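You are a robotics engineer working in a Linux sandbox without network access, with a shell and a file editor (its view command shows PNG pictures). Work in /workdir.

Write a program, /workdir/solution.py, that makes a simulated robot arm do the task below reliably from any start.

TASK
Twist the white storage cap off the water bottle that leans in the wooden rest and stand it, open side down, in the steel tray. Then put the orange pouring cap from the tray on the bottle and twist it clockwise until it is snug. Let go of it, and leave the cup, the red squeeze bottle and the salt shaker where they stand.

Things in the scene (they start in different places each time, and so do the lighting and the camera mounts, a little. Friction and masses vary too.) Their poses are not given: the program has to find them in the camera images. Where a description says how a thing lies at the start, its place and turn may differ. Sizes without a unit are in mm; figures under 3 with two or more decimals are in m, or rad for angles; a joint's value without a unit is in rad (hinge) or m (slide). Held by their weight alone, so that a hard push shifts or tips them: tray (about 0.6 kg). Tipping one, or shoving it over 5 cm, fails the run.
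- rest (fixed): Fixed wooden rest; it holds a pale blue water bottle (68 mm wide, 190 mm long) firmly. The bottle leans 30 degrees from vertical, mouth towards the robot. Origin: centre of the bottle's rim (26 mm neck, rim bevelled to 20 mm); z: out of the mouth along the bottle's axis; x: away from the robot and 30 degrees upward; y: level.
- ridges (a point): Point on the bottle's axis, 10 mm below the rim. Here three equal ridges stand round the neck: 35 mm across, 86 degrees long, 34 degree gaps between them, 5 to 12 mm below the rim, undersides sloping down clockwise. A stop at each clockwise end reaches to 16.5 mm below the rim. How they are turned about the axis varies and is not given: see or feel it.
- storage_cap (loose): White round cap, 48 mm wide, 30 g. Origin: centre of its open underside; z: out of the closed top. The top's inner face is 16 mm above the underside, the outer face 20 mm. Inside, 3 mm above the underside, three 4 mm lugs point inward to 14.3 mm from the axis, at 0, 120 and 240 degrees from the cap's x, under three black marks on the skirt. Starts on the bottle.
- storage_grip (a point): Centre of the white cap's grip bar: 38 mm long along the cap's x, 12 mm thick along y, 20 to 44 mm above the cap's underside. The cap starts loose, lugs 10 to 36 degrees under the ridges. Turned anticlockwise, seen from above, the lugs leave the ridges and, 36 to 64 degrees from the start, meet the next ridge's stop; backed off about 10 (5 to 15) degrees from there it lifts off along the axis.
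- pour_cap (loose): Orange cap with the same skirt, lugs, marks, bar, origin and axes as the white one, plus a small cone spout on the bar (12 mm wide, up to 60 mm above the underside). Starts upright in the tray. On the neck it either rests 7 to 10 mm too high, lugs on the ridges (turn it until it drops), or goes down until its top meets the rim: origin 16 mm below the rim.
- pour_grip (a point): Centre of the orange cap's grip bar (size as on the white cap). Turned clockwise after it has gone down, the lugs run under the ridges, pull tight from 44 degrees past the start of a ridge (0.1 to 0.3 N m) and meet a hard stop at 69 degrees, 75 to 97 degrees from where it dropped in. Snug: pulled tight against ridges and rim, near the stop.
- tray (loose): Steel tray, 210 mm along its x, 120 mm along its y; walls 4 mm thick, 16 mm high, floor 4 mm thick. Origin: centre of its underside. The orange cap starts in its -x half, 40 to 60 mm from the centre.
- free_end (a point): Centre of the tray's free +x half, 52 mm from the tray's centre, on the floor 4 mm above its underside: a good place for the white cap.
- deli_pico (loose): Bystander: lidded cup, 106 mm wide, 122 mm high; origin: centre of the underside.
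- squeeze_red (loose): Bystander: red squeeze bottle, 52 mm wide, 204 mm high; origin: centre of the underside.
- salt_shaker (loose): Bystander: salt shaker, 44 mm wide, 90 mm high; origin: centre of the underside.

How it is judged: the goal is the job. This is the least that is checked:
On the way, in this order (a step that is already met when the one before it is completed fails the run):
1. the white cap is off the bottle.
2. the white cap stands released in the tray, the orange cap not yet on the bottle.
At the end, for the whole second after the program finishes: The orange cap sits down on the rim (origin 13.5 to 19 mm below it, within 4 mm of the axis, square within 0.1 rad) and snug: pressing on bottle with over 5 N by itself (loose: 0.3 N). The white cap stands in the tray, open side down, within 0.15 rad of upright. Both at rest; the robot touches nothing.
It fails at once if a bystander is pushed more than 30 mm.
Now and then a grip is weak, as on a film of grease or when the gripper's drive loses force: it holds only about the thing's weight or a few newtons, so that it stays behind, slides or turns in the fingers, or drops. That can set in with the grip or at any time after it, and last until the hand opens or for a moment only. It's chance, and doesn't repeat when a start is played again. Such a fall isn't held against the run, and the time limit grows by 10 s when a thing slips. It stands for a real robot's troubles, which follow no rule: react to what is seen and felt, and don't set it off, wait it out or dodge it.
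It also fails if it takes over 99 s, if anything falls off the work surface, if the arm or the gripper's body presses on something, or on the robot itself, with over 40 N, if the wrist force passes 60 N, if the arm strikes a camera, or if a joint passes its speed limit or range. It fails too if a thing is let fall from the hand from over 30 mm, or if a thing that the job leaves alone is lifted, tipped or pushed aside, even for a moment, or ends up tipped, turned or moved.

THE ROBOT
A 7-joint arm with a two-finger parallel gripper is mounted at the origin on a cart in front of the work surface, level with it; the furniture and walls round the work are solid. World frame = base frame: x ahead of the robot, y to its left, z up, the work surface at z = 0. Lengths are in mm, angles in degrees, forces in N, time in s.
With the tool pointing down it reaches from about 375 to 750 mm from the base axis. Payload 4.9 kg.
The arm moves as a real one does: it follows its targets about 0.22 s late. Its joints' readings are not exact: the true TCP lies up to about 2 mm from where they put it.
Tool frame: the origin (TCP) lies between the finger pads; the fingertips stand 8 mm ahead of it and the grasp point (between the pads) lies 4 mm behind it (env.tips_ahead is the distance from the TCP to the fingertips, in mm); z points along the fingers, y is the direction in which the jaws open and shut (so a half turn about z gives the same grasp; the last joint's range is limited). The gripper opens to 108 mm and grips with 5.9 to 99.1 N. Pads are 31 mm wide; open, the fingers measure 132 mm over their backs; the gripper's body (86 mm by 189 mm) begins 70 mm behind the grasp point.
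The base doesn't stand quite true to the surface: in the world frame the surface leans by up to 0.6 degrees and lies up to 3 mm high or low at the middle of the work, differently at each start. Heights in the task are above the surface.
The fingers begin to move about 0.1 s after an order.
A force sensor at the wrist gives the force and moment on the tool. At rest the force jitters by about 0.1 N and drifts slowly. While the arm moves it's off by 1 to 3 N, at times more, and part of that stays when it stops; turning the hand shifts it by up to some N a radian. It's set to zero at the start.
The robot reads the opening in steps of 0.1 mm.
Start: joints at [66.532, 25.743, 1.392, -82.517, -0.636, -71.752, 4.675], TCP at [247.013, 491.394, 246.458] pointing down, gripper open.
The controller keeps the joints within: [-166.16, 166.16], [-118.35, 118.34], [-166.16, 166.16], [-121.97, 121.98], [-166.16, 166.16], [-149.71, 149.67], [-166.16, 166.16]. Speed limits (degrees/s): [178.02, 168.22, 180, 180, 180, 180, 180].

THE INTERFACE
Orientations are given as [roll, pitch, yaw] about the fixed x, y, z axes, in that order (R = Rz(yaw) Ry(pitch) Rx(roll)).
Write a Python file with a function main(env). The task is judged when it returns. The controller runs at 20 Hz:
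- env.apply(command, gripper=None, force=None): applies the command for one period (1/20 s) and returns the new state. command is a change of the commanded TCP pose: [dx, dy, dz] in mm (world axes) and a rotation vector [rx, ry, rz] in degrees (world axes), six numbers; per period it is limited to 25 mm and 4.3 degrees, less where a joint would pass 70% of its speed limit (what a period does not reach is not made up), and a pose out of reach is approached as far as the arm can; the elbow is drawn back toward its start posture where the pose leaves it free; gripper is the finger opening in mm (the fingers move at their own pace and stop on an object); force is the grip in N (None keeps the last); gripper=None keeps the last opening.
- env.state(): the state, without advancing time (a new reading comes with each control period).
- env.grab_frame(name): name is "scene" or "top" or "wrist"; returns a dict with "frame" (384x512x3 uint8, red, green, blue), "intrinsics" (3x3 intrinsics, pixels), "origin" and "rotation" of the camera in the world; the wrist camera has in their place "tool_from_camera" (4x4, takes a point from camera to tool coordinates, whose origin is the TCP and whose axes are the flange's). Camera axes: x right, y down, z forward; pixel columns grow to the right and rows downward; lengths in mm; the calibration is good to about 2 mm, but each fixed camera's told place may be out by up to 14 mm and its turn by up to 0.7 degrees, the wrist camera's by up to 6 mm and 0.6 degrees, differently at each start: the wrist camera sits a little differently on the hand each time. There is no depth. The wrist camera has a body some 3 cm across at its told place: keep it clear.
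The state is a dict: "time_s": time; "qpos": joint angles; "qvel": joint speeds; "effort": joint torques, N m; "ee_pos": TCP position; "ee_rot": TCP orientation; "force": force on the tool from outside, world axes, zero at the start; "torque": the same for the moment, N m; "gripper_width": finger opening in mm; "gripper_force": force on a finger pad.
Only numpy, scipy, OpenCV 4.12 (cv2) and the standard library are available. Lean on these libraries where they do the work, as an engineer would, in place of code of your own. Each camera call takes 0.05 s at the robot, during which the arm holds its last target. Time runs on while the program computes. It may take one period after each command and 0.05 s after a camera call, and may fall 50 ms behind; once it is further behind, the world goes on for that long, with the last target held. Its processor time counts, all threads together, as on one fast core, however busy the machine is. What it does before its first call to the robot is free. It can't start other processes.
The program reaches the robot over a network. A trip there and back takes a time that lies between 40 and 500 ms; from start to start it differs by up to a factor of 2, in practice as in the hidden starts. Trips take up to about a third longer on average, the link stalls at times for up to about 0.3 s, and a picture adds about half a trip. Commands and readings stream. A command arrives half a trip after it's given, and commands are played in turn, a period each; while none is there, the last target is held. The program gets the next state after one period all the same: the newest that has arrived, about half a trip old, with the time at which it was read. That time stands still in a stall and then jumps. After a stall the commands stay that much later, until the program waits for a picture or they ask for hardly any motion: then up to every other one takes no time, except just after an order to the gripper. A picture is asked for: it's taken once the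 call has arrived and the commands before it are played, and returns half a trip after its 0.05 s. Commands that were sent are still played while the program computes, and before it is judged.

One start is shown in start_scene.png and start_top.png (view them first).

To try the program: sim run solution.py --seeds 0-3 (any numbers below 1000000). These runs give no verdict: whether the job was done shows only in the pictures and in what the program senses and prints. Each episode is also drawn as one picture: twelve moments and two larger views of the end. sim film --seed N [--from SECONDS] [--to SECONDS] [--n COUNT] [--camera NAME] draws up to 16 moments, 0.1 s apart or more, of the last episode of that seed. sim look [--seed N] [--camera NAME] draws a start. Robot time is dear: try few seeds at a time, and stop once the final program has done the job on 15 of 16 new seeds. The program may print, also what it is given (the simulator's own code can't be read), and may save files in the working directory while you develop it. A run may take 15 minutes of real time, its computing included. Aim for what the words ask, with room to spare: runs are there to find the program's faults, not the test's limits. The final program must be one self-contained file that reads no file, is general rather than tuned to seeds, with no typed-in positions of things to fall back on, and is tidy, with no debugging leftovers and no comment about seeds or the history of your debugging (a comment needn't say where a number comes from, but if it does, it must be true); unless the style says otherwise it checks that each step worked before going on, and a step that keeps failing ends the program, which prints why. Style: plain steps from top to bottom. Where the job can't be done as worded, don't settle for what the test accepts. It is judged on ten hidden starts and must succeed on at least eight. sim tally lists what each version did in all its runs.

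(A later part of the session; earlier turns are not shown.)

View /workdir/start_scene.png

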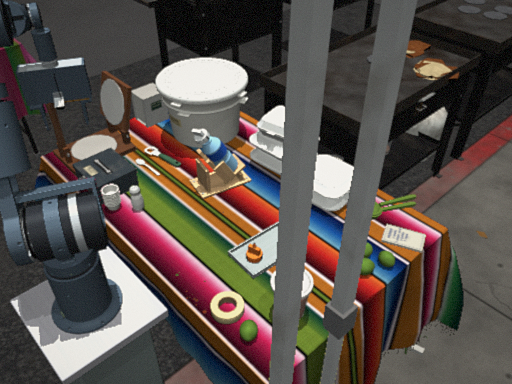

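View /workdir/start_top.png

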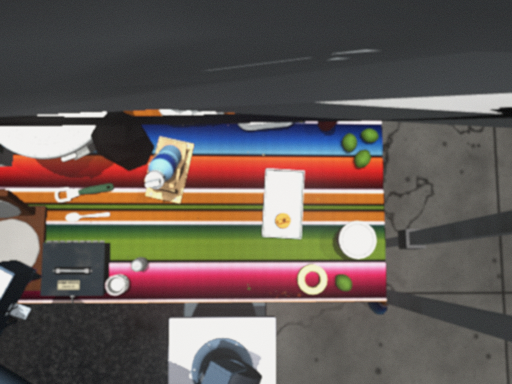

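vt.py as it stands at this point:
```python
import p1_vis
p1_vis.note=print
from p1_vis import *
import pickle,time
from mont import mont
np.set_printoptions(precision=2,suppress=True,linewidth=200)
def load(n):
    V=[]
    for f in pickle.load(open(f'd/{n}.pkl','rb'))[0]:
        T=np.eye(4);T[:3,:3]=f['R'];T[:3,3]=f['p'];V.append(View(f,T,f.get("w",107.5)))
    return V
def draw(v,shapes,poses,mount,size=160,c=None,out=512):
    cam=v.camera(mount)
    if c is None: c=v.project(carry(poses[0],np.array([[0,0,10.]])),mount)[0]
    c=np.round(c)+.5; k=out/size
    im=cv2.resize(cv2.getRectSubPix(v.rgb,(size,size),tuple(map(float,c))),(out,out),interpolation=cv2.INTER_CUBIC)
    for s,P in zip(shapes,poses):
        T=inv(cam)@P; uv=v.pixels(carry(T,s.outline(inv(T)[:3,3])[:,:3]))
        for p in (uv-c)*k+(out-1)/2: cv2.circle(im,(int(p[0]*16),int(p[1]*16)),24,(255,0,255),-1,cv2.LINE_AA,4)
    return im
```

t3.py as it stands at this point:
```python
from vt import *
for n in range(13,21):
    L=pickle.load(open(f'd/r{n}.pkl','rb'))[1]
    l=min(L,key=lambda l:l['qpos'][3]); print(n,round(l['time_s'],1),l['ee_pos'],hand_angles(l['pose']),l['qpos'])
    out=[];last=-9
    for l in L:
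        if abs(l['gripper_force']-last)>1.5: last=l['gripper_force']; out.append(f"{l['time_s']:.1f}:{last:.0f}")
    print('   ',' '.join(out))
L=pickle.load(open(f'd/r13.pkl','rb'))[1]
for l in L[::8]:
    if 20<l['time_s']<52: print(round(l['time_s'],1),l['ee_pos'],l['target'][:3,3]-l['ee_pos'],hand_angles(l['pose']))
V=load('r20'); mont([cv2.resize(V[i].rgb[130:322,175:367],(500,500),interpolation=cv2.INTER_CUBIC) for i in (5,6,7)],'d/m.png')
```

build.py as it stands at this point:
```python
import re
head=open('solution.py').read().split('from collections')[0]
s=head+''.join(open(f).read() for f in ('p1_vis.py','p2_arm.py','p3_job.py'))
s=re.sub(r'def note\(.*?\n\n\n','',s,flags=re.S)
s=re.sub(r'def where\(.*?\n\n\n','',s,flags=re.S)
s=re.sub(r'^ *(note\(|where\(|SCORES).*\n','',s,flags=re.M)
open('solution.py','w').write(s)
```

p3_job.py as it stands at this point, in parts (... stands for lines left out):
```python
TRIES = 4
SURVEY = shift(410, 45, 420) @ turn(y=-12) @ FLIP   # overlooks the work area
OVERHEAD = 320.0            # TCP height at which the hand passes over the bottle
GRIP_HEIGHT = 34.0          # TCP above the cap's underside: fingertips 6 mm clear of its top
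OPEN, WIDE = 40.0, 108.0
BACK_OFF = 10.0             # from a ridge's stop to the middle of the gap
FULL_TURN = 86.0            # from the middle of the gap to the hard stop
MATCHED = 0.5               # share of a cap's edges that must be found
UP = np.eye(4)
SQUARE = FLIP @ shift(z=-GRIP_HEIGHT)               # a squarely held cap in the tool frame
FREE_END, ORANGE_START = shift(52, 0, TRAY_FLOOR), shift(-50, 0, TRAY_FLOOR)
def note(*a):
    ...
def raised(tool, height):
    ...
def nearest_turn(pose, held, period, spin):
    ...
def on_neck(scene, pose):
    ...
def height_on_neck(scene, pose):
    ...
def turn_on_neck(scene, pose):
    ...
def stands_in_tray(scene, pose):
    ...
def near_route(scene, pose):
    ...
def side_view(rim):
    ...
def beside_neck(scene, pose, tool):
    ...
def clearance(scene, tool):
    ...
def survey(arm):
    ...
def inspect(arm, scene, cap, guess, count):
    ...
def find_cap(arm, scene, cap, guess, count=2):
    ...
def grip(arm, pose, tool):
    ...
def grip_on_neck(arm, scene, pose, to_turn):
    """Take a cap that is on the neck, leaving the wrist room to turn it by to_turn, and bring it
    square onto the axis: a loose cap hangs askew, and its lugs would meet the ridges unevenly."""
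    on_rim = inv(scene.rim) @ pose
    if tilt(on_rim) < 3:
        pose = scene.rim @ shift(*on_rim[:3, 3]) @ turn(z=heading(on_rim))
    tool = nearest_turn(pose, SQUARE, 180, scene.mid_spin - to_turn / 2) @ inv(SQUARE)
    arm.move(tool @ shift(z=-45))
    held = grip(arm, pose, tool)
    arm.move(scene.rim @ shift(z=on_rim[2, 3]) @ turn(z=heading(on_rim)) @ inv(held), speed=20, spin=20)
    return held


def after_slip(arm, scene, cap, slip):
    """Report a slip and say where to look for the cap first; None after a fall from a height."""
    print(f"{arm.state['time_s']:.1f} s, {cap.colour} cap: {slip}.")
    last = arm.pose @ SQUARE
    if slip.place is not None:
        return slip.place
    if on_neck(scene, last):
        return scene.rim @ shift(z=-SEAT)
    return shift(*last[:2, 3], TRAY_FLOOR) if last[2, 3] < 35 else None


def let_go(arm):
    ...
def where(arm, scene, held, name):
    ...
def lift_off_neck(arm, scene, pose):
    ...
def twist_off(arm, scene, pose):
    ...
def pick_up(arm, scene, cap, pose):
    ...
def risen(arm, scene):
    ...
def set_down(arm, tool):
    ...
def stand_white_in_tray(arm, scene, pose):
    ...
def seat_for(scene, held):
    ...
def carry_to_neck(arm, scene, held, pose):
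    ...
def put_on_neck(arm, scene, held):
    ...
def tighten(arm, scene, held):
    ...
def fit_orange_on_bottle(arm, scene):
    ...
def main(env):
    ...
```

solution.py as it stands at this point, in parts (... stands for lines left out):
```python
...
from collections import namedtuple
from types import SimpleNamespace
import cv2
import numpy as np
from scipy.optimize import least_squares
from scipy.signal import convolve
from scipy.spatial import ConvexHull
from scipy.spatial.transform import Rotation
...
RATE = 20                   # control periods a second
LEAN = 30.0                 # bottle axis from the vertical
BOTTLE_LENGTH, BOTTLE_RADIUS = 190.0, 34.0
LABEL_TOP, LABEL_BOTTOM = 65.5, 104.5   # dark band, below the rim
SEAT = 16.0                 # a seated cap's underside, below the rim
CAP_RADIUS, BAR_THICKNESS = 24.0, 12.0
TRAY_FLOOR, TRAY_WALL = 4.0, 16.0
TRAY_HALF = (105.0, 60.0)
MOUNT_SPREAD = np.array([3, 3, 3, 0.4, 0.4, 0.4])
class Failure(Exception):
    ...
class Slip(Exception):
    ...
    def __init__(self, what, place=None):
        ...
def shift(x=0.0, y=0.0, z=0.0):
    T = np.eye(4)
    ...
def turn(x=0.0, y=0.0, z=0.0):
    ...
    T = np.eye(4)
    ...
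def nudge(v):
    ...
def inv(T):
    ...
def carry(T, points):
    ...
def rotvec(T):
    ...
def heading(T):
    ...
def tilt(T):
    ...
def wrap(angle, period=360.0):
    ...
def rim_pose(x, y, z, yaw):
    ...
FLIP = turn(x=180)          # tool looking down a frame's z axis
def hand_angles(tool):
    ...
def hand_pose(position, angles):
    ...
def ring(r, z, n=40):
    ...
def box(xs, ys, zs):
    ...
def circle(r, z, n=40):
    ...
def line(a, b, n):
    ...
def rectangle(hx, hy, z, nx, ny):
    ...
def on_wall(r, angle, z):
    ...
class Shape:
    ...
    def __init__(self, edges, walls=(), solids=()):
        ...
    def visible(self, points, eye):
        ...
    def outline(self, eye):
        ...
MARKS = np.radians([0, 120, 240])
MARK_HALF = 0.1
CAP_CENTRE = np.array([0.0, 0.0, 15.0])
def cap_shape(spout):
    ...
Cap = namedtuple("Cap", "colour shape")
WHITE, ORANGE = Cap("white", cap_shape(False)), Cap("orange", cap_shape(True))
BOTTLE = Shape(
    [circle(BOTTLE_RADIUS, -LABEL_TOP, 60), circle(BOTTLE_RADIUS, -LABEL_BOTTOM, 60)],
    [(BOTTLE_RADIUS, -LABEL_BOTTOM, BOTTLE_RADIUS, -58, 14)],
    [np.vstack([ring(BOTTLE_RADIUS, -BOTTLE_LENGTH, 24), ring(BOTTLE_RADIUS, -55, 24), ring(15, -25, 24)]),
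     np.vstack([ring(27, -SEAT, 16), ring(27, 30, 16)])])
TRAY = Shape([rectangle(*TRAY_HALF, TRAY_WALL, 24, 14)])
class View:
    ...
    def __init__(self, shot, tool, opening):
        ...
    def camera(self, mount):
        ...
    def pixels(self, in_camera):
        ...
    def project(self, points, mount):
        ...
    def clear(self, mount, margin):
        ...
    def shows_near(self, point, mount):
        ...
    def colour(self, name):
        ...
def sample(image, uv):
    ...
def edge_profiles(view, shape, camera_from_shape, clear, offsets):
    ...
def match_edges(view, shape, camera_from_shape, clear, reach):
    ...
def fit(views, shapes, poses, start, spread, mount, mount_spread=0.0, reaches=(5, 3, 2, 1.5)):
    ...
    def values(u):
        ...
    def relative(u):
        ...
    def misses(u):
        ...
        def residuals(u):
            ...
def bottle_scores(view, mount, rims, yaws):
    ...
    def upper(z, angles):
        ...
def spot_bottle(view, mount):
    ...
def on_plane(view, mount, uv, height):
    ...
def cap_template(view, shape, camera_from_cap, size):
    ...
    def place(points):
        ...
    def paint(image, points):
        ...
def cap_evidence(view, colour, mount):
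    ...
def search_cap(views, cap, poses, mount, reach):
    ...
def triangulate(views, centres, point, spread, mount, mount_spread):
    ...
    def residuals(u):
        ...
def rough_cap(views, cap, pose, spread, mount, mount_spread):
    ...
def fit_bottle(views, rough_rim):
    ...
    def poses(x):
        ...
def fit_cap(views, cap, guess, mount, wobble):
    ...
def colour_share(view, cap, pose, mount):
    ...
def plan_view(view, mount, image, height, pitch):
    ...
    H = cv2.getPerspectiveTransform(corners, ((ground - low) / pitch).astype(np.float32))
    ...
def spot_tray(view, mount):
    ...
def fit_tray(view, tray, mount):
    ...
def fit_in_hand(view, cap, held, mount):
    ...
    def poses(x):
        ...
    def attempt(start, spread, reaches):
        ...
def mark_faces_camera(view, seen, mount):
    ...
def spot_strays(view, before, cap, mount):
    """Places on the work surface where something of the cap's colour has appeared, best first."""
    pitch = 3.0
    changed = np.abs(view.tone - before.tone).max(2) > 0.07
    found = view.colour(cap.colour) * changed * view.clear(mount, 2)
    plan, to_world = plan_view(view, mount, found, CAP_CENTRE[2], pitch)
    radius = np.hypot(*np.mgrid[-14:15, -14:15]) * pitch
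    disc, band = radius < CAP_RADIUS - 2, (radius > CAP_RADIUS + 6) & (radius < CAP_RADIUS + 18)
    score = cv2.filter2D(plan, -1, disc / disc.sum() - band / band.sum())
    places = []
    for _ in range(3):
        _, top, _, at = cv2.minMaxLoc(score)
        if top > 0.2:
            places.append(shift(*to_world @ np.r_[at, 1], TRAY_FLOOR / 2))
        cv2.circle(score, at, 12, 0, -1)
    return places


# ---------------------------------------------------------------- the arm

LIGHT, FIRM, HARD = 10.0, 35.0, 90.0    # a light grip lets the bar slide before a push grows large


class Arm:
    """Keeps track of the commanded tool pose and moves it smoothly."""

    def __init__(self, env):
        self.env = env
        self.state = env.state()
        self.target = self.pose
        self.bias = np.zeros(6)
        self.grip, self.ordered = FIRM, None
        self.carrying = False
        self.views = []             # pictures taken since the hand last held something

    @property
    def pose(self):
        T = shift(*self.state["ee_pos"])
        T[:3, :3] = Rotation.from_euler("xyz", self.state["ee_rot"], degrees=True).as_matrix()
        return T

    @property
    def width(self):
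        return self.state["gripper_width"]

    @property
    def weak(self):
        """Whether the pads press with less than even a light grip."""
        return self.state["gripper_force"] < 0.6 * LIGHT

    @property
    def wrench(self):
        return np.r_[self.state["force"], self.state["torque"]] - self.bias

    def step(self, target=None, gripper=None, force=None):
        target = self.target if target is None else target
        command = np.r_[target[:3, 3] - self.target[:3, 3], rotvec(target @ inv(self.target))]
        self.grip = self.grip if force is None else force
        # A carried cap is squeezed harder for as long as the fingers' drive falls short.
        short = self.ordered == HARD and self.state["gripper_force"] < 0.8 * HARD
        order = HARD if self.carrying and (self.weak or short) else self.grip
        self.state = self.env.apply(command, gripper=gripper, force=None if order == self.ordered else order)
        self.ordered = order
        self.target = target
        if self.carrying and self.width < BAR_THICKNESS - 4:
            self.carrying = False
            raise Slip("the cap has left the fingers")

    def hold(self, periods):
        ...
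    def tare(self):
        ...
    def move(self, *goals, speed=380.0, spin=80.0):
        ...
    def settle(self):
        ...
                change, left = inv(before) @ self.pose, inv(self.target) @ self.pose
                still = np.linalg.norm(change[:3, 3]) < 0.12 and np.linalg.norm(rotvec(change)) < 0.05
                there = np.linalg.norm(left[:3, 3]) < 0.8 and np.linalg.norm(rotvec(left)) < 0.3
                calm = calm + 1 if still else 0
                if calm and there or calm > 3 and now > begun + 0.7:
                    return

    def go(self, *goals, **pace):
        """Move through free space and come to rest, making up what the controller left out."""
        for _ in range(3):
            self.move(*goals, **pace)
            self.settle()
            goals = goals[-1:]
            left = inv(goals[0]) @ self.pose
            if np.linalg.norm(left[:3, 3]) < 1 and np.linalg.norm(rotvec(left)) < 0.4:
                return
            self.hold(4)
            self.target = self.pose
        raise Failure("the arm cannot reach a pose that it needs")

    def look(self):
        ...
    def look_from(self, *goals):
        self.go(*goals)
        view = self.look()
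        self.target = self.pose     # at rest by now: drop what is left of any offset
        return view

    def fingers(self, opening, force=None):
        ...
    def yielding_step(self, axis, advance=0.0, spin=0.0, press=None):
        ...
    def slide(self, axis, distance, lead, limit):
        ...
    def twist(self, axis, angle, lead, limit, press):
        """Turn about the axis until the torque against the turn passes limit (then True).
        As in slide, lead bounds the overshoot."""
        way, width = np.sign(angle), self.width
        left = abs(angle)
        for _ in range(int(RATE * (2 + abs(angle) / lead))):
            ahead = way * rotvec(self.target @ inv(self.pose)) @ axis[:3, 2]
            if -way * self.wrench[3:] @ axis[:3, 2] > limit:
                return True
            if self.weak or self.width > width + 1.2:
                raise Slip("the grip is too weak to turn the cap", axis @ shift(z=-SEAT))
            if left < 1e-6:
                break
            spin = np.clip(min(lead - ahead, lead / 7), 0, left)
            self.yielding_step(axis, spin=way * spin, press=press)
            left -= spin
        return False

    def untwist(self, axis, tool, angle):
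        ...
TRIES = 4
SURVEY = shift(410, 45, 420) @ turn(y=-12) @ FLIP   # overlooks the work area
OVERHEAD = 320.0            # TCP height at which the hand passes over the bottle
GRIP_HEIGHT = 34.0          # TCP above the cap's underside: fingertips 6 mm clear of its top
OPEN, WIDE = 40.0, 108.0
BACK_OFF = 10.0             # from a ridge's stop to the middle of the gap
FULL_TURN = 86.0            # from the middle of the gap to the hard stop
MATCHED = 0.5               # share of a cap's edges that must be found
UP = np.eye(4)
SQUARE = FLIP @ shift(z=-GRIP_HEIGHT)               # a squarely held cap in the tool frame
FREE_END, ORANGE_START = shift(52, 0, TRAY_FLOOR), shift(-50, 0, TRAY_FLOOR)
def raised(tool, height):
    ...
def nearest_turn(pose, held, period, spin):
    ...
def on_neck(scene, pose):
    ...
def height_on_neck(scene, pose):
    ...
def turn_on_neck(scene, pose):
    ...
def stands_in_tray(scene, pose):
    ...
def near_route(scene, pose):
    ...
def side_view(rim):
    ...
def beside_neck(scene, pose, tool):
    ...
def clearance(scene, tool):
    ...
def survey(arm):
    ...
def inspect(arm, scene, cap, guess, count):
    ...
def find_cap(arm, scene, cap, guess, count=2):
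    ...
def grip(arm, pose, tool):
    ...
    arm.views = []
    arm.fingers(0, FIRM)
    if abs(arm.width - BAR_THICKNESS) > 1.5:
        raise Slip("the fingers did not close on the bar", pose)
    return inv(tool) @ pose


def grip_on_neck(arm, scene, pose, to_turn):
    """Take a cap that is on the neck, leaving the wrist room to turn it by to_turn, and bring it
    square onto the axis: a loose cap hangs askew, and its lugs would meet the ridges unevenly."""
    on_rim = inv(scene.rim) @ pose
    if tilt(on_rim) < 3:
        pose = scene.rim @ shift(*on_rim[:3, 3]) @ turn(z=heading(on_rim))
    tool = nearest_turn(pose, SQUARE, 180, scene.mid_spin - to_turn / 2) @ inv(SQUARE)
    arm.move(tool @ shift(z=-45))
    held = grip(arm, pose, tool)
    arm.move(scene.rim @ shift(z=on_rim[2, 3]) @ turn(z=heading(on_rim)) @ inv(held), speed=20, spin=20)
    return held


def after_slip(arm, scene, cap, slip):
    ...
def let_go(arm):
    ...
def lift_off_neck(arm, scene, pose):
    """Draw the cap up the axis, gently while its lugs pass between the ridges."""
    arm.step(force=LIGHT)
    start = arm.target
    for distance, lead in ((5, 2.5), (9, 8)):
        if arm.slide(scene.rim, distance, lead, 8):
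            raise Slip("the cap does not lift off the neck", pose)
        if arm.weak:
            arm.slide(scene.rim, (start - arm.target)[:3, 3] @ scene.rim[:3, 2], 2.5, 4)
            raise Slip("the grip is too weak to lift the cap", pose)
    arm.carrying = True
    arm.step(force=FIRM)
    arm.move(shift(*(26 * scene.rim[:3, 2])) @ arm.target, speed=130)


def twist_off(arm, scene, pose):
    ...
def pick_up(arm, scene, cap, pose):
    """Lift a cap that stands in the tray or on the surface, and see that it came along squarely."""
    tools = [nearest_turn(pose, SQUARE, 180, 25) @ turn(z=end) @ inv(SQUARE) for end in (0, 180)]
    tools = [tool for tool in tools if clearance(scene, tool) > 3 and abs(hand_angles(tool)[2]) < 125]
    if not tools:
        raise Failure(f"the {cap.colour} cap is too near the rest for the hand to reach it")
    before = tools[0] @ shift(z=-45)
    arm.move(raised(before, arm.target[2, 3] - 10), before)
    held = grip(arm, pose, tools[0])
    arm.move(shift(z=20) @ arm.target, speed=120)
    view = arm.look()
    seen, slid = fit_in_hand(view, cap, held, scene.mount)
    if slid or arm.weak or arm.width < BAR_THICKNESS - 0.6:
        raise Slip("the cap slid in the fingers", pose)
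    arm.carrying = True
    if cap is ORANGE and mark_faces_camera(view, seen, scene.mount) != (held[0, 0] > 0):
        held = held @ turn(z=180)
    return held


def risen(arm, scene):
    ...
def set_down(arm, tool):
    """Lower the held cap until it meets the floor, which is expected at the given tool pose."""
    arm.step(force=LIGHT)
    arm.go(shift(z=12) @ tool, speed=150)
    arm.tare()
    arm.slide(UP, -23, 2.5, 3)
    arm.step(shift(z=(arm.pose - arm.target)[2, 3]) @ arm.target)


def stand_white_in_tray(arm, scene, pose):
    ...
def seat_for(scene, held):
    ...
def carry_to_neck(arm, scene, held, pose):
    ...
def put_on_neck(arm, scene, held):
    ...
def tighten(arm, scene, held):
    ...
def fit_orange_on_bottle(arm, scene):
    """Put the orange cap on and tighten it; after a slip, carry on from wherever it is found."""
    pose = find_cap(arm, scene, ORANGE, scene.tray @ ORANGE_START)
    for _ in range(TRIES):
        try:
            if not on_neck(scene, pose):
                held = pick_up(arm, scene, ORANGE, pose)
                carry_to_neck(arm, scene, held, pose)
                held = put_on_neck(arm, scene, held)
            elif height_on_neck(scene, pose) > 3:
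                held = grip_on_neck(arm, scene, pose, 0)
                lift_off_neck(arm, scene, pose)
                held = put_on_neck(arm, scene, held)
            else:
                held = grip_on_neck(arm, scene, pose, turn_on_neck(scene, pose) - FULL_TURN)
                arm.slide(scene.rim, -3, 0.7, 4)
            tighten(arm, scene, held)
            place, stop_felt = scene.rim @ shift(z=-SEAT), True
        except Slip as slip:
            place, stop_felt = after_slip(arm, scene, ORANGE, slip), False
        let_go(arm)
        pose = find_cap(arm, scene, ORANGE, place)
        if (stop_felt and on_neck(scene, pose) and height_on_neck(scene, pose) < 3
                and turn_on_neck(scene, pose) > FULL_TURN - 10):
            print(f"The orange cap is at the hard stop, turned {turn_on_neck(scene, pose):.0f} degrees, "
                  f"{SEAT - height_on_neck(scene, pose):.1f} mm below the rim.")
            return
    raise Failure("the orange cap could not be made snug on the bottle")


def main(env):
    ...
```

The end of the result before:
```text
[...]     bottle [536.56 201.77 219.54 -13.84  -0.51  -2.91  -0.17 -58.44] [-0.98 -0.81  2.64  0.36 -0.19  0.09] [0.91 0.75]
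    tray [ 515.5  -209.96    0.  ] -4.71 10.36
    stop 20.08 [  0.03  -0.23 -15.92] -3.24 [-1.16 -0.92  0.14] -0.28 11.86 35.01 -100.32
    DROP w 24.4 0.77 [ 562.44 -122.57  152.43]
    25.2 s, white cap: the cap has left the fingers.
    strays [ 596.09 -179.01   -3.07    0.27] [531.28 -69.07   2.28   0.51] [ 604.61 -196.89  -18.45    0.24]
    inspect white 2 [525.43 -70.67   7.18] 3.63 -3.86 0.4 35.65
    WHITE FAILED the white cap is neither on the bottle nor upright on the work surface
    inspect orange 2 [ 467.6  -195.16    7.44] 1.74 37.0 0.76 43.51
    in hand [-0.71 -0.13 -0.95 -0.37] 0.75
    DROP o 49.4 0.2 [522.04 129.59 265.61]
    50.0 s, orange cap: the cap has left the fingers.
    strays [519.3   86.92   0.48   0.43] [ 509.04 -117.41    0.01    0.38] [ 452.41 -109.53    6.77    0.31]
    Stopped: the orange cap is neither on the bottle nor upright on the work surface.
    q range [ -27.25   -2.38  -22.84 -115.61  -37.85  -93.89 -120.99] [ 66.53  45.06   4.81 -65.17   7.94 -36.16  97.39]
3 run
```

```bash
cd /workdir; cat > t3.py <<'E'
from vt import *
L=pickle.load(open(f'd/r22.pkl','rb'))[1]
for l in L[::8]:
    if 3<l['time_s']<26 or 38<l['time_s']<52: print(round(l['time_s'],1),l['ee_pos'],l['target'][:3,3]-l['ee_pos'],rotvec(inv(l['pose'])@l['target']),l['qpos'].round(0),(l['force']-l['bias'][:3]).round(0))
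E
python3 t3.py; python3 - <<'E'
s=open('p3_job.py').read()
a=s.index("    held = grip(arm, pose, tool)\n    arm.move(scene.rim");b=s.index("def after_slip")
s=s[:a]+'''    centred = scene.rim @ shift(z=on_rim[2, 3]) @ turn(z=heading(on_rim))
    for _ in range(TRIES):
        held = grip(arm, pose, tool)
        arm.move(centred @ inv(held), speed=20, spin=20)
        if not arm.weak:
            return held
        print(f"{arm.state['time_s']:.1f} s: the grip is weak, gripping again.")
        arm.move(tool, speed=20, spin=20)
        arm.fingers(OPEN)
    raise Slip("the grip stays weak", pose)


'''+s[b:]
open('p3_job.py','w').write(s)
E
```

```text
3.5 [410.17  45.09 420.08] [-0.17 -0.09 -0.08] [-0.01 -0.03 -0.  ] [ 33.  -0. -18. -90.  -3. -79.  15.] [-0.  0.  0.]
4.0 [410.91  45.59 417.61] [ 25.31  25.77 -82.46] [ 0.45 -4.74 -3.23] [ 32.  -0. -17. -90.  -3. -79.  15.] [-0.  0.  2.]
4.3 [434.34  69.22 343.56] [ 13.73  14.08 -47.02] [ 0.45 -2.59 -1.8 ] [ 29.   7. -15. -94.   0. -72.  11.] [ 1. -0. -0.]
4.7 [446.81  81.79 300.17] [ 1.25  1.51 -3.62] [ 0.11 -0.13 -0.17] [ 27.  12. -13. -95.   2. -69.   9.] [ 0.  0. -0.]
5.1 [447.86  83.39 296.94] [ 0.21 -0.09 -0.39] [-0.04 -0.02 -0.01] [ 26.  12. -12. -95.   2. -68.   9.] [-0.  0.  0.]
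6.2 [448.09  83.01 296.08] [-6.13 -0.32 -7.78] [ 1.2   8.37 15.07] [ 25.  12. -11. -96.   1. -68.  10.] [0. 0. 0.]
6.6 [446.08  82.45 291.61] [-14.12  -0.57 -16.96] [ 8.16 17.33 33.4 ] [  28.    9.  -12. -100.   -0.  -62.   19.] [0. 0. 0.]
7.0 [436.3   79.8  279.89] [-5.67  1.97 -7.06] [ 4.82  5.05 12.63] [  37.   -0.  -15. -117.  -10.  -42.   55.] [-0.  0. -0.]
7.4 [430.34  82.77 274.15] [ 0.29 -1.   -1.31] [0.96 1.17 2.82] [  60.   -1.  -34. -122.  -18.  -33.   76.] [ 0.  1. -0.]
7.8 [431.03  81.58 273.56] [-0.39  0.19 -0.72] [0.75 0.8  1.81] [  62.   -1.  -36. -122.  -19.  -33.   78.] [-0.  1. -0.]
8.2 [430.92  82.02 273.46] [-0.04 -0.08 -0.1 ] [0.12 0.14 0.31] [  62.   -1.  -36. -122.  -19.  -33.   78.] [-0.  1.  0.]
8.6 [431.02  81.69 273.39] [-0.39  0.07 -0.56] [0.57 0.62 1.35] [  65.   -0.  -39. -122.  -19.  -32.   79.] [-0.  0.  0.]
9.0 [430.46  82.6  272.77] [ 0.17 -0.83  0.06] [0.02 0.09 0.23] [  77.    1.  -49. -122.  -20.  -31.   83.] [-0.  1. -0.]
9.7 [430.73  81.87 272.95] [ 0.   -0.01 -0.  ] [-0.    0.   -0.65] [  78.    1.  -50. -122.  -20.  -31.   83.] [0. 0. 0.]
10.2 [430.71  81.89 272.94] [ 0.   -0.05 -0.01] [ -0.    -0.   -22.82] [  78.    1.  -50. -122.  -20.  -31.   80.] [0. 1. 0.]
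10.6 [430.65  81.62 272.81] [0.04 0.19 0.09] [  0.05  -0.01 -31.71] [  78.    1.  -50. -122.  -20.  -31.   58.] [-1.  0.  0.]
11.0 [430.39  81.45 272.51] [0.26 0.33 0.34] [  0.05   0.05 -32.37] [  79.    2.  -51. -122.  -20.  -31.   27.] [-0.  0. -1.]
11.4 [430.2   81.34 272.3 ] [0.44 0.43 0.54] [  0.02   0.08 -26.23] [  79.    2.  -51. -122.  -20.  -31.   -1.] [-0.  1.  0.]
11.8 [430.07  81.27 272.15] [0.57 0.5  0.69] [-0.    0.09 -2.65] [  79.    2.  -51. -122.  -20.  -31.  -24.] [ 0. -0.  0.]
12.2 [430.15  81.51 272.3 ] [0.48 0.26 0.54] [-0.01  0.05 -0.06] [  79.    2.  -51. -122.  -20.  -31.  -27.] [-0.  0.  0.]
14.5 [430.5   81.76 272.7 ] [ 0.42 -0.13 -0.6 ] [0.05 0.12 6.59] [  79.    2.  -51. -122.  -20.  -31.  -27.] [-0. -0.  0.]
14.9 [430.87  81.8  272.21] [ 2.17 -0.65 -2.77] [ 0.37  0.49 31.58] [  79.    2.  -52. -122.  -19.  -30.  -22.] [-1. -0. -1.]
15.3 [432.79  81.27 269.47] [ 1.75 -0.47 -1.9 ] [ 0.39  0.24 23.86] [  81.    4.  -55. -121.  -14.  -29.    3.] [ 0.  1. -1.]
15.7 [434.59  81.   267.37] [ 13.68   1.56 -23.56] [0.05 0.02 2.54] [  83.    6.  -59. -120.   -8.  -28.   19.] [-0.  0.  0.]
16.1 [447.09  83.57 247.59] [  9.92   0.12 -18.9 ] [-0.06 -0.11  0.11] [  70.   10.  -50. -121.   -0.  -24.   11.] [-1.  0.  0.]
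16.5 [456.68  83.37 230.22] [ 0.33  0.31 -1.53] [ 0.04 -0.03 -0.05] [  63.   12.  -45. -121.    5.  -21.    5.] [-0.  0. -0.]
16.9 [457.    84.01 228.94] [-0.   -0.32 -0.25] [-0.03 -0.03  0.02] [  62.   12.  -45. -121.    5.  -21.    5.] [-0.  0. -0.]
17.3 [457.03  83.73 228.75] [-0.03 -0.05 -0.06] [-0.   -0.01 -0.  ] [  62.   12.  -45. -121.    5.  -21.    5.] [-0. -0.  0.]
17.7 [457.05  83.75 228.73] [ 0.07 -0.05  0.03] [-0.   -0.01  0.  ] [  62.   12.  -45. -121.    5.  -21.    5.] [ 0.  0. -0.]
18.1 [457.06  83.72 228.7 ] [1.27 0.13 0.77] [-0.   -0.01 -2.28] [  62.   12.  -45. -121.    5.  -21.    5.] [-1.  0.  2.]
18.5 [458.14  83.8  228.95] [0.14 0.06 0.59] [ 0.04  0.08 -6.91] [  62.   12.  -44. -121.    5.  -21.    3.] [ 1. -1. -0.]
18.9 [458.41  83.91 229.59] [-0.13 -0.06 -0.05] [ 0.   -0.01 -1.12] [  61.   12.  -43. -121.    4.  -21.   -2.] [ 0. -0. -0.]
19.3 [458.32  83.91 229.58] [-0.04 -0.05 -0.03] [ 0.   -0.   -0.03] [  61.   12.  -43. -121.    4.  -21.   -3.] [-0.  0. -0.]
19.7 [458.21  84.01 229.98] [-17.4   -2.4   29.81] [ 0.01 -0.02  0.01] [  61.   11.  -43. -121.    4.  -21.   -3.] [ 0.  0. -0.]
20.1 [442.5   82.09 256.03] [-16.49  -2.38  29.4 ] [-0.03 -0.04  0.04] [  74.    8.  -53. -120.   -3.  -25.    6.] [-0. -0. -0.]
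20.5 [426.87  79.84 280.55] [-1.98 -0.28  6.82] [-0.2   0.01  0.02] [  99.    4.  -70. -120.  -13.  -31.   19.] [ 0. -0.  0.]
20.9 [425.35  79.49 285.08] [-0.46  0.08  2.29] [0.02 0.08 0.03] [ 105.    6.  -76. -120.  -11.  -32.   19.] [-0.  0. -0.]
21.3 [425.58  79.27 285.55] [-0.69  0.3   1.82] [ 0.03  0.03 -0.03] [ 104.    7.  -76. -119.   -9.  -31.   16.] [ 0. -0.  0.]
21.7 [425.59  79.53 285.62] [-0.58 -0.01  1.46] [ 0.01  0.01 -0.  ] [ 103.    8.  -76. -119.   -7.  -31.   14.] [1. 0. 0.]
22.1 [425.53  79.77 286.5 ] [-0.64 -0.2   0.86] [-0.01 -0.04 -0.01] [ 103.    8.  -76. -119.   -5.  -31.   12.] [ 0. -0.  0.]
22.5 [424.8   80.39 287.32] [ 0.09 -0.82  0.04] [-0.05 -0.02  0.08] [ 103.    9.  -77. -118.   -3.  -31.   10.] [ 0. -0. -0.]
23.4 [424.85  79.97 287.36] [8.49 0.94 2.01] [ 1.46 -7.68  4.04] [ 102.   10.  -77. -118.   -1.  -31.    8.] [-0.  0. -0.]
23.8 [428.76  80.75 289.47] [23.38  2.31  4.39] [  2.01 -18.99   9.76] [  81.   10.  -61. -111.    3.  -41.    3.] [-1.  0. -0.]
24.2 [448.97  79.43 292.7 ] [3.17 3.63 1.16] [ 1.25 -4.22  1.76] [ 52.  19. -44. -94.  13. -63.  -4.] [ 0. -1.  0.]
24.6 [449.78  82.97 293.93] [ 2.36  0.09 -0.07] [ 0.53 -2.31  1.19] [ 47.  19. -39. -93.  12. -65.  -2.] [0. 0. 0.]
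25.0 [449.25  82.41 293.49] [2.89 0.66 0.37] [ 0.54 -2.13  1.12] [ 44.  17. -35. -93.  10. -65.  -1.] [-0.  0.  0.]
25.4 [449.39  82.29 293.43] [1.36 0.39 0.22] [ 0.28 -1.07  0.55] [ 42.  16. -31. -94.   8. -65.   1.] [-0.  0.  0.]
25.8 [450.32  82.59 294.07] [ 1.82  0.47 -0.21] [ 0.29 -1.35  0.67] [ 39.  16. -28. -94.   7. -66.   2.] [0. 0. 0.]
39.1 [452.26  83.04 293.85] [-6.51 -1.   -9.  ] [-0.32  8.88 -4.21] [ 32.  14. -19. -94.   4. -68.   4.] [-0.  0.  0.]
39.5 [447.97  78.93 282.87] [-13.11   1.25 -15.07] [-1.43 15.52 -7.57] [  35.    7.  -20. -105.   -1.  -53.    5.] [-0.  0. -0.]
39.9 [436.02  79.73 268.97] [ 14.66   2.48 -28.53] [-0.26  1.93 -1.05] [  57.    1.  -34. -121.  -13.  -32.   15.] [-1. -0. -0.]
40.3 [448.31  83.15 245.8 ] [  8.6   -0.13 -16.16] [-0.34  0.95 -0.41] [  57.    6.  -37. -122.   -8.  -25.    8.] [ 0. -0.  0.]
40.7 [456.62  83.04 231.27] [ 0.3  -0.03 -1.64] [-0.2   0.96 -0.5 ] [  54.    9.  -36. -122.   -3.  -23.    4.] [-0. -0. -0.]
41.1 [457.12  83.2  230.05] [-0.2  -0.19 -0.42] [-0.19  0.98 -0.49] [  54.    9.  -36. -122.   -3.  -22.    3.] [ 0. -0. -0.]
41.5 [457.35  83.19 230.09] [-0.25 -0.09 -0.24] [-0.09  0.48 -0.25] [  54.    9.  -36. -122.   -3.  -22.    3.] [ 0. -0.  0.]
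41.9 [457.32  82.81 229.9 ] [-0.41  0.2  -0.26] [-0.08  0.46 -0.29] [  57.   10.  -39. -122.   -1.  -22.    2.] [ 0. -0.  0.]
42.3 [457.23  83.35 229.89] [-0.32 -0.34 -0.25] [-0.02 -0.01  0.  ] [  59.   10.  -41. -122.    1.  -21.    1.] [ 0.  0. -0.]
42.7 [457.08  83.   229.74] [-0.17  0.01 -0.11] [ 0.   -0.01 -0.01] [  59.   10.  -41. -122.    1.  -21.    1.] [ 0. -0.  0.]
43.0 [457.04  83.04 229.71] [0.28 0.3  0.18] [ 0.   -0.01 -0.  ] [  59.   10.  -41. -122.    1.  -21.    1.] [ 0. -0.  0.]
43.5 [457.09  83.08 229.67] [0.79 0.72 0.59] [ 0.01  0.02 -4.58] [  59.   10.  -41. -122.    1.  -21.    1.] [-2. -1.  3.]
43.9 [457.77  83.92 230.05] [ 0.08 -0.13  0.26] [-0.01  0.02 -7.  ] [  59.   10.  -41. -122.    1.  -21.   -4.] [-7. -1. 10.]
44.3 [458.06  84.01 230.23] [-0.29 -0.22  0.22] [ 0.01  0.02 -7.1 ] [  59.   10.  -41. -122.    1.  -21.  -11.] [-8. -1. 10.]
44.7 [458.25  84.19 230.49] [-0.54 -0.42  0.06] [ 0.02 -0.01 -6.85] [  59.   10.  -41. -122.    0.  -21.  -17.] [-2. -0.  1.]
45.1 [457.94  83.86 230.63] [-0.23 -0.09 -0.08] [ 0.01 -0.02 -7.12] [  59.   10.  -41. -122.    0.  -21.  -24.] [-0.  0. -0.]
45.5 [457.92  83.84 230.65] [-0.21 -0.07 -0.1 ] [ 0.01 -0.02 -7.16] [  59.   10.  -41. -122.    0.  -21.  -30.] [-0. -1. -0.]
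45.9 [457.82  83.81 230.61] [-0.11 -0.03 -0.06] [ 0.01 -0.01 -5.01] [  59.   10.  -41. -122.    0.  -21.  -36.] [-0. -0. -0.]
46.3 [457.81  83.79 230.6 ] [-0.1  -0.02 -0.05] [ 0.   -0.01 -7.08] [  59.   10.  -41. -122.    0.  -21.  -40.] [-0. -0. -0.]
46.7 [457.79  83.78 230.59] [-0.08 -0.01 -0.04] [ 0.   -0.   -6.99] [  59.   10.  -41. -122.   -0.  -21.  -46.] [-0. -1.  0.]
47.1 [457.76  83.98 230.57] [-0.05 -0.2  -0.02] [-0.01 -0.02 -7.33] [  59.   10.  -40. -122.   -0.  -21.  -51.] [-1.  1.  0.]
47.5 [457.79  84.16 230.62] [-0.1  -0.23 -0.06] [-0.01 -0.04 11.76] [  59.   10.  -40. -122.   -0.  -21.  -57.] [ 0.  5. -1.]
47.9 [457.42  83.6  230.53] [0.35 0.64 0.02] [-0.03 -0.04  8.86] [  60.   11.  -43. -121.    2.  -21.  -53.] [-1.  2. -0.]
48.3 [457.69  83.87 230.55] [-0.55  0.29  1.07] [-0.    0.    0.47] [  62.   12.  -45. -121.    5.  -21.  -47.] [-0. -0. -0.]
48.6 [457.24  84.14 231.04] [-1.02 -0.09  2.16] [-0.02  0.04 -0.02] [  63.   12.  -45. -121.    5.  -21.  -47.] [-0. -0.  0.]
49.0 [456.39  84.12 233.01] [-1.79 -0.28  3.01] [-0. -0. -0.] [  63.   12.  -46. -121.    5.  -22.  -46.] [ 0. -0. -0.]
49.4 [454.89  83.81 235.6 ] [-3.89 -0.43  6.66] [-0.    0.02 -0.01] [  64.   11.  -46. -120.    4.  -22.  -45.] [-0. -0. -1.]
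49.9 [451.33  83.63 241.87] [-8.13 -1.25 13.88] [-0.   -0.02  0.02] [  67.   11.  -49. -120.    3.  -23.  -44.] [-0. -0.  0.]
50.3 [444.12  82.02 254.3 ] [ 12.99 -23.42  10.81] [ 0.03  0.06 -0.05] [  74.    9.  -53. -120.   -1.  -25.  -39.] [ 0. -0.  0.]
50.7 [452.31  66.77 264.61] [  75.25 -119.15  -36.17] [ 5.84 -3.8  -5.83] [  69.    8.  -52. -118.    1.  -27.  -45.] [-0.  1.  0.]
51.1 [512.75 -27.2  242.31] [  61.03 -141.66  -97.65] [ 17.12  -6.05 -16.28] [  27.   16.  -32. -107.   20.  -36.  -84.] [-1. -0.  1.]
51.5 [ 559.2  -129.6   171.62] [ 34.8  -90.22 -98.62] [ 11.44  -1.9  -10.35] [   3.   31.  -20.  -91.   19.  -49. -105.] [0. 0. 2.]
51.9 [ 587.01 -209.92   85.7 ] [  7.    -9.9  -17.11] [ 0.6  -0.03 -0.87] [  -9.   46.  -12.  -77.   11.  -58. -113.] [ 0. -1.  0.]
```

```bash
cd /workdir; python3 - <<'E'
s=open('p2_arm.py').read()
s=s.replace('''    def go(self, *goals, **pace):
        """Move through free space and come to rest, making up what the controller left out."""
        for _ in range(3):
            self.move(*goals, **pace)''','''    def go(self, *goals, speed=380.0, within=1.0):
        """Move through free space and come to rest, making up what the controller left out."""
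        for _ in range(6):
            self.move(*goals, speed=speed)''')
s=s.replace("np.linalg.norm(left[:3, 3]) < 1 and np.linalg.norm(rotvec(left)) < 0.4:","np.linalg.norm(left[:3, 3]) < within and np.linalg.norm(rotvec(left)) < 0.4 * within:")
s=s.replace("        self.go(*goals)\n","        self.go(*goals, within=8)\n")
open('p2_arm.py','w').write(s)
E
python3 build.py; python3 -m pyflakes solution.py 2>/dev/null; awk 'length>120' solution.py; grep -n "note\|SCORES\|where(" solution.py; sim run solution.py --seeds 22
```

```text
154:            t = -depth / np.where(np.abs(rate) < 1e-9, 1e-9, rate)
155:            enter = np.where(rate < 0, t, 0).max(1)
156:            leave = np.where(rate >= 0, t, 1).min(1)
363:        rims = on_plane(view, mount, np.argwhere(white)[:, ::-1] * 3.0, height)
seed 22: ran (90.4 s, 5.0 s of it while the program computed)
  peaks (forces smoothed over 0.04 s; joint_speed as a share of its limit): {'wrist_N': 36.79, 'joint_speed': 0.65}
  printed:
    24.0 s, white cap: the grip is too weak to lift the cap.
    The white cap stands in the tray at (52, -0) mm, 0 degrees off upright.
    67.0 s, orange cap: the grip is too weak to turn the cap.
    The orange cap is at the hard stop, turned 86 degrees, 15.5 mm below the rim.
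seed 22 drawn, picture: /workdir/pics/film_35_22.png
1 run
```

View /workdir/pics/film_35_22.png

```bash
cd /workdir; sim film --seed 22 --from 62 --to 90 --n 16 --camera scene
```

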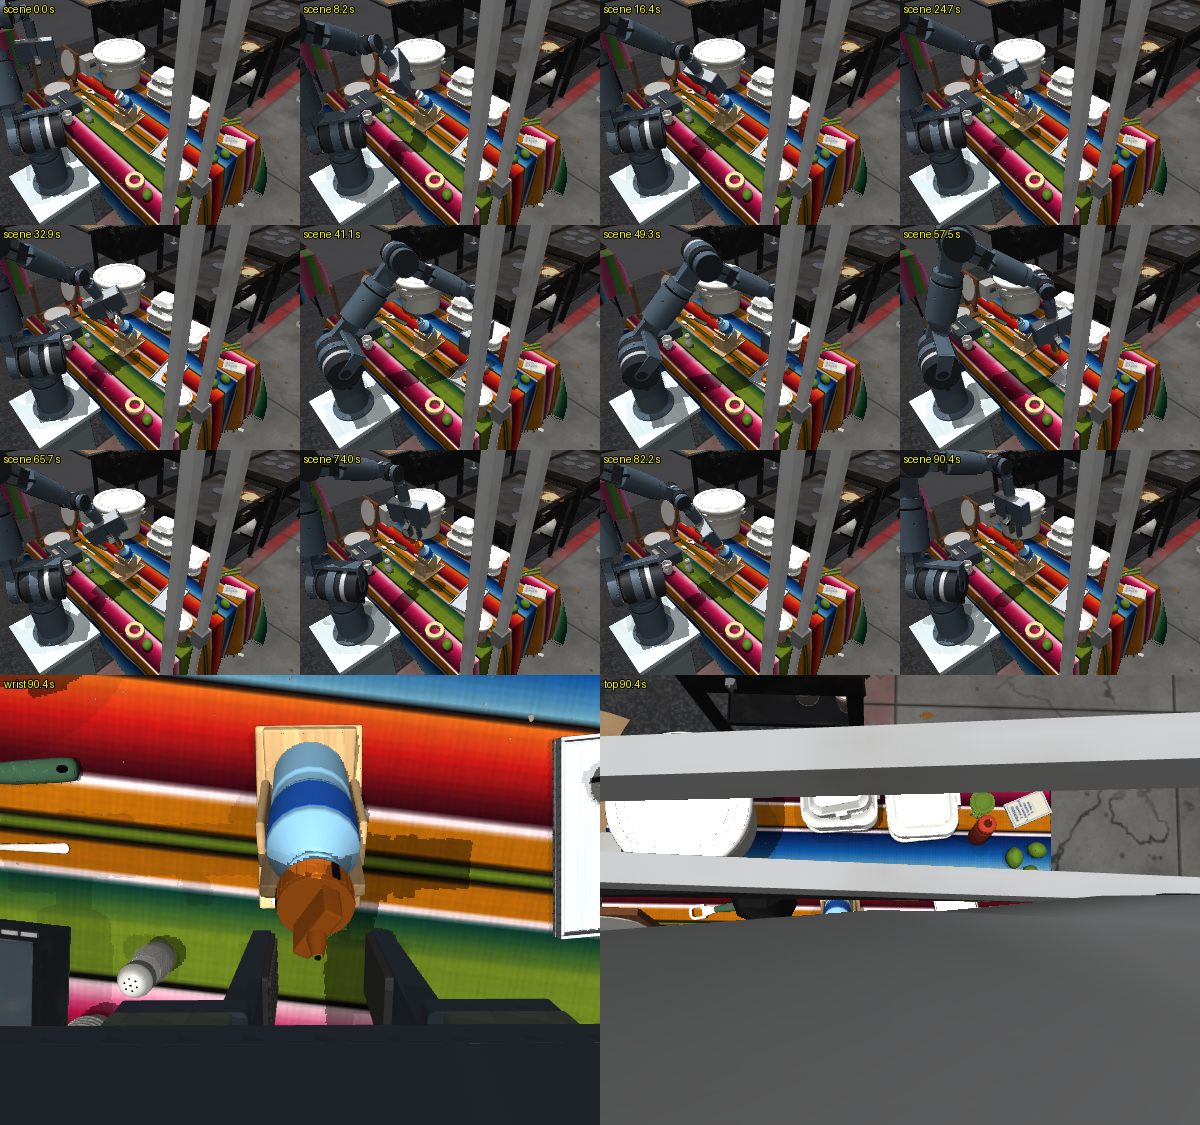

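```text
picture: /workdir/pics/part_2_22.png
```

```bash
cd /workdir; python3 - <<'E'
s=open('p2_arm.py').read()
a=s.index("    @property\n    def weak");b=s.index("    @property\n    def wrench")
s=s[:a]+s[b:]
s=s.replace('''    def step(self,''','''    def weak(self, grip=LIGHT):
        """Whether the pads press with clearly less than the given force."""
        return self.state["gripper_force"] < 0.6 * grip

    def step(self,''').replace("self.weak or","self.weak() or")
open('p2_arm.py','w').write(s)
s=open('p3_job.py').read()
s=s.replace("if not arm.weak:","if not arm.weak(FIRM):").replace("if arm.weak:","if arm.weak():")
s=s.replace('''        print(f"{arm.state['time_s']:.1f} s: the grip is weak, gripping again.")
        arm.move(tool, speed=20, spin=20)
        arm.fingers(OPEN)
''','''        put_back(arm, tool, 20)
''')
s=s.replace('''def grip_on_neck(''','''def put_back(arm, tool, speed):
    """Return a weakly held cap to where it was gripped, and open for a fresh grip."""
    print(f"{arm.state['time_s']:.1f} s: the grip is weak, gripping again.")
    arm.move(tool, speed=speed, spin=20)
    arm.settle()
    arm.fingers(OPEN)


def grip_on_neck(''')
a=s.index("    held = grip(arm, pose, tools[0])");b=s.index("    arm.carrying = True\n    if cap is ORANGE")
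s=s[:a]+'''    for _ in range(TRIES):
        held = grip(arm, pose, tools[0])
        arm.move(shift(z=20) @ arm.target, speed=120)
        view = arm.look()
        seen, slid = fit_in_hand(view, cap, held, scene.mount)
        if slid or arm.weak() or arm.width < BAR_THICKNESS - 0.6:
            raise Slip("the cap slid in the fingers", pose)
        if not arm.weak(FIRM):
            break
        put_back(arm, shift(z=1) @ tools[0], 50)
    else:
        raise Slip("the grip stays weak", pose)
'''+s[b:]
s=s.replace('''                arm.slide(scene.rim, -3, 0.7, 4)
''','''                arm.step(force=LIGHT)
                arm.slide(scene.rim, -3, 0.7, 4)
''')
open('p3_job.py','w').write(s)
E
grep -n "weak" p2_arm.py p3_job.py; python3 build.py; sim run solution.py --seeds 100-107 | grep -v "printed:"
```

```text
p2_arm.py:34:    def weak(self, grip=LIGHT):
p2_arm.py:44:        order = HARD if self.carrying and (self.weak() or short) else self.grip
p2_arm.py:162:            if self.weak() or self.width > width + 1.2:
p2_arm.py:163:                raise Slip("the grip is too weak to turn the cap", axis @ shift(z=-SEAT))
p3_job.py:160:    """Return a weakly held cap to where it was gripped, and open for a fresh grip."""
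p3_job.py:161:    print(f"{arm.state['time_s']:.1f} s: the grip is weak, gripping again.")
p3_job.py:179:        if not arm.weak(FIRM):
p3_job.py:182:    raise Slip("the grip stays weak", pose)
p3_job.py:216:        if arm.weak():
p3_job.py:218:            raise Slip("the grip is too weak to lift the cap", pose)
p3_job.py:251:        if slid or arm.weak() or arm.width < BAR_THICKNESS - 0.6:
p3_job.py:253:        if not arm.weak(FIRM):
p3_job.py:257:        raise Slip("the grip stays weak", pose)
seed 100: ran (62.59 s, 3.46 s of it while the program computed)
  peaks (forces smoothed over 0.04 s; joint_speed as a share of its limit): {'wrist_N': 12.49, 'joint_speed': 0.68}
    The white cap stands in the tray at (52, -0) mm, 1 degrees off upright.
    The orange cap is at the hard stop, turned 86 degrees, 16.5 mm below the rim.
seed 101: ran (56.27 s, 3.2 s of it while the program computed)
  peaks (forces smoothed over 0.04 s; joint_speed as a share of its limit): {'wrist_N': 22.41, 'joint_speed': 0.54}
    The white cap stands in the tray at (52, -1) mm, 1 degrees off upright.
    The orange cap is at the hard stop, turned 86 degrees, 16.9 mm below the rim.
seed 102: ran (67.65 s, 3.27 s of it while the program computed)
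  peaks (forces smoothed over 0.04 s; joint_speed as a share of its limit): {'wrist_N': 28.28, 'joint_speed': 0.65}
    15.8 s: the grip is weak, gripping again.
    18.8 s: the grip is weak, gripping again.
    The white cap stands in the tray at (53, -0) mm, 0 degrees off upright.
    The orange cap is at the hard stop, turned 87 degrees, 16.8 mm below the rim.
seed 103: ran (57.98 s, 3.4 s of it while the program computed)
  peaks (forces smoothed over 0.04 s; joint_speed as a share of its limit): {'wrist_N': 37.33, 'joint_speed': 0.61}
    The white cap stands in the tray at (66, 3) mm, 4 degrees off upright.
    The orange cap is at the hard stop, turned 86 degrees, 15.9 mm below the rim.
seed 104: ran (70.21 s, 3.94 s of it while the program computed)
  peaks (forces smoothed over 0.04 s; joint_speed as a share of its limit): {'wrist_N': 19.37, 'joint_speed': 0.62}
    The white cap stands in the tray at (53, -1) mm, 1 degrees off upright.
    51.2 s, orange cap: the grip is too weak to turn the cap.
    The orange cap is at the hard stop, turned 86 degrees, 16.7 mm below the rim.
seed 105: ran (62.97 s, 4.03 s of it while the program computed)
  peaks (forces smoothed over 0.04 s; joint_speed as a share of its limit): {'wrist_N': 22.17, 'joint_speed': 0.69}
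    The white cap stands in the tray at (53, -1) mm, 2 degrees off upright.
    The orange cap is at the hard stop, turned 85 degrees, 16.6 mm below the rim.
seed 106: ran (64.66 s, 3.42 s of it while the program computed)
  peaks (forces smoothed over 0.04 s; joint_speed as a share of its limit): {'wrist_N': 24.65, 'joint_speed': 0.58}
    The white cap stands in the tray at (65, 4) mm, 1 degrees off upright.
    The orange cap is at the hard stop, turned 86 degrees, 16.8 mm below the rim.
seed 107: ran (55.63 s, 3.13 s of it while the program computed)
  peaks (forces smoothed over 0.04 s; joint_speed as a share of its limit): {'wrist_N': 24.11, 'joint_speed': 0.49}
    The white cap stands in the tray at (53, -2) mm, 2 degrees off upright.
    The orange cap is at the hard stop, turned 86 degrees, 16.0 mm below the rim.
seed 100 drawn, picture: /workdir/pics/film_43_100.png
seed 101 drawn, picture: /workdir/pics/film_43_101.png
seed 102 drawn, picture: /workdir/pics/film_43_102.png
seed 103 drawn, picture: /workdir/pics/film_43_103.png
seed 104 drawn, picture: /workdir/pics/film_43_104.png
seed 105 drawn, picture: /workdir/pics/film_43_105.png
seed 106 drawn, picture: /workdir/pics/film_43_106.png
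seed 107 drawn, picture: /workdir/pics/film_43_107.png
8 run
```

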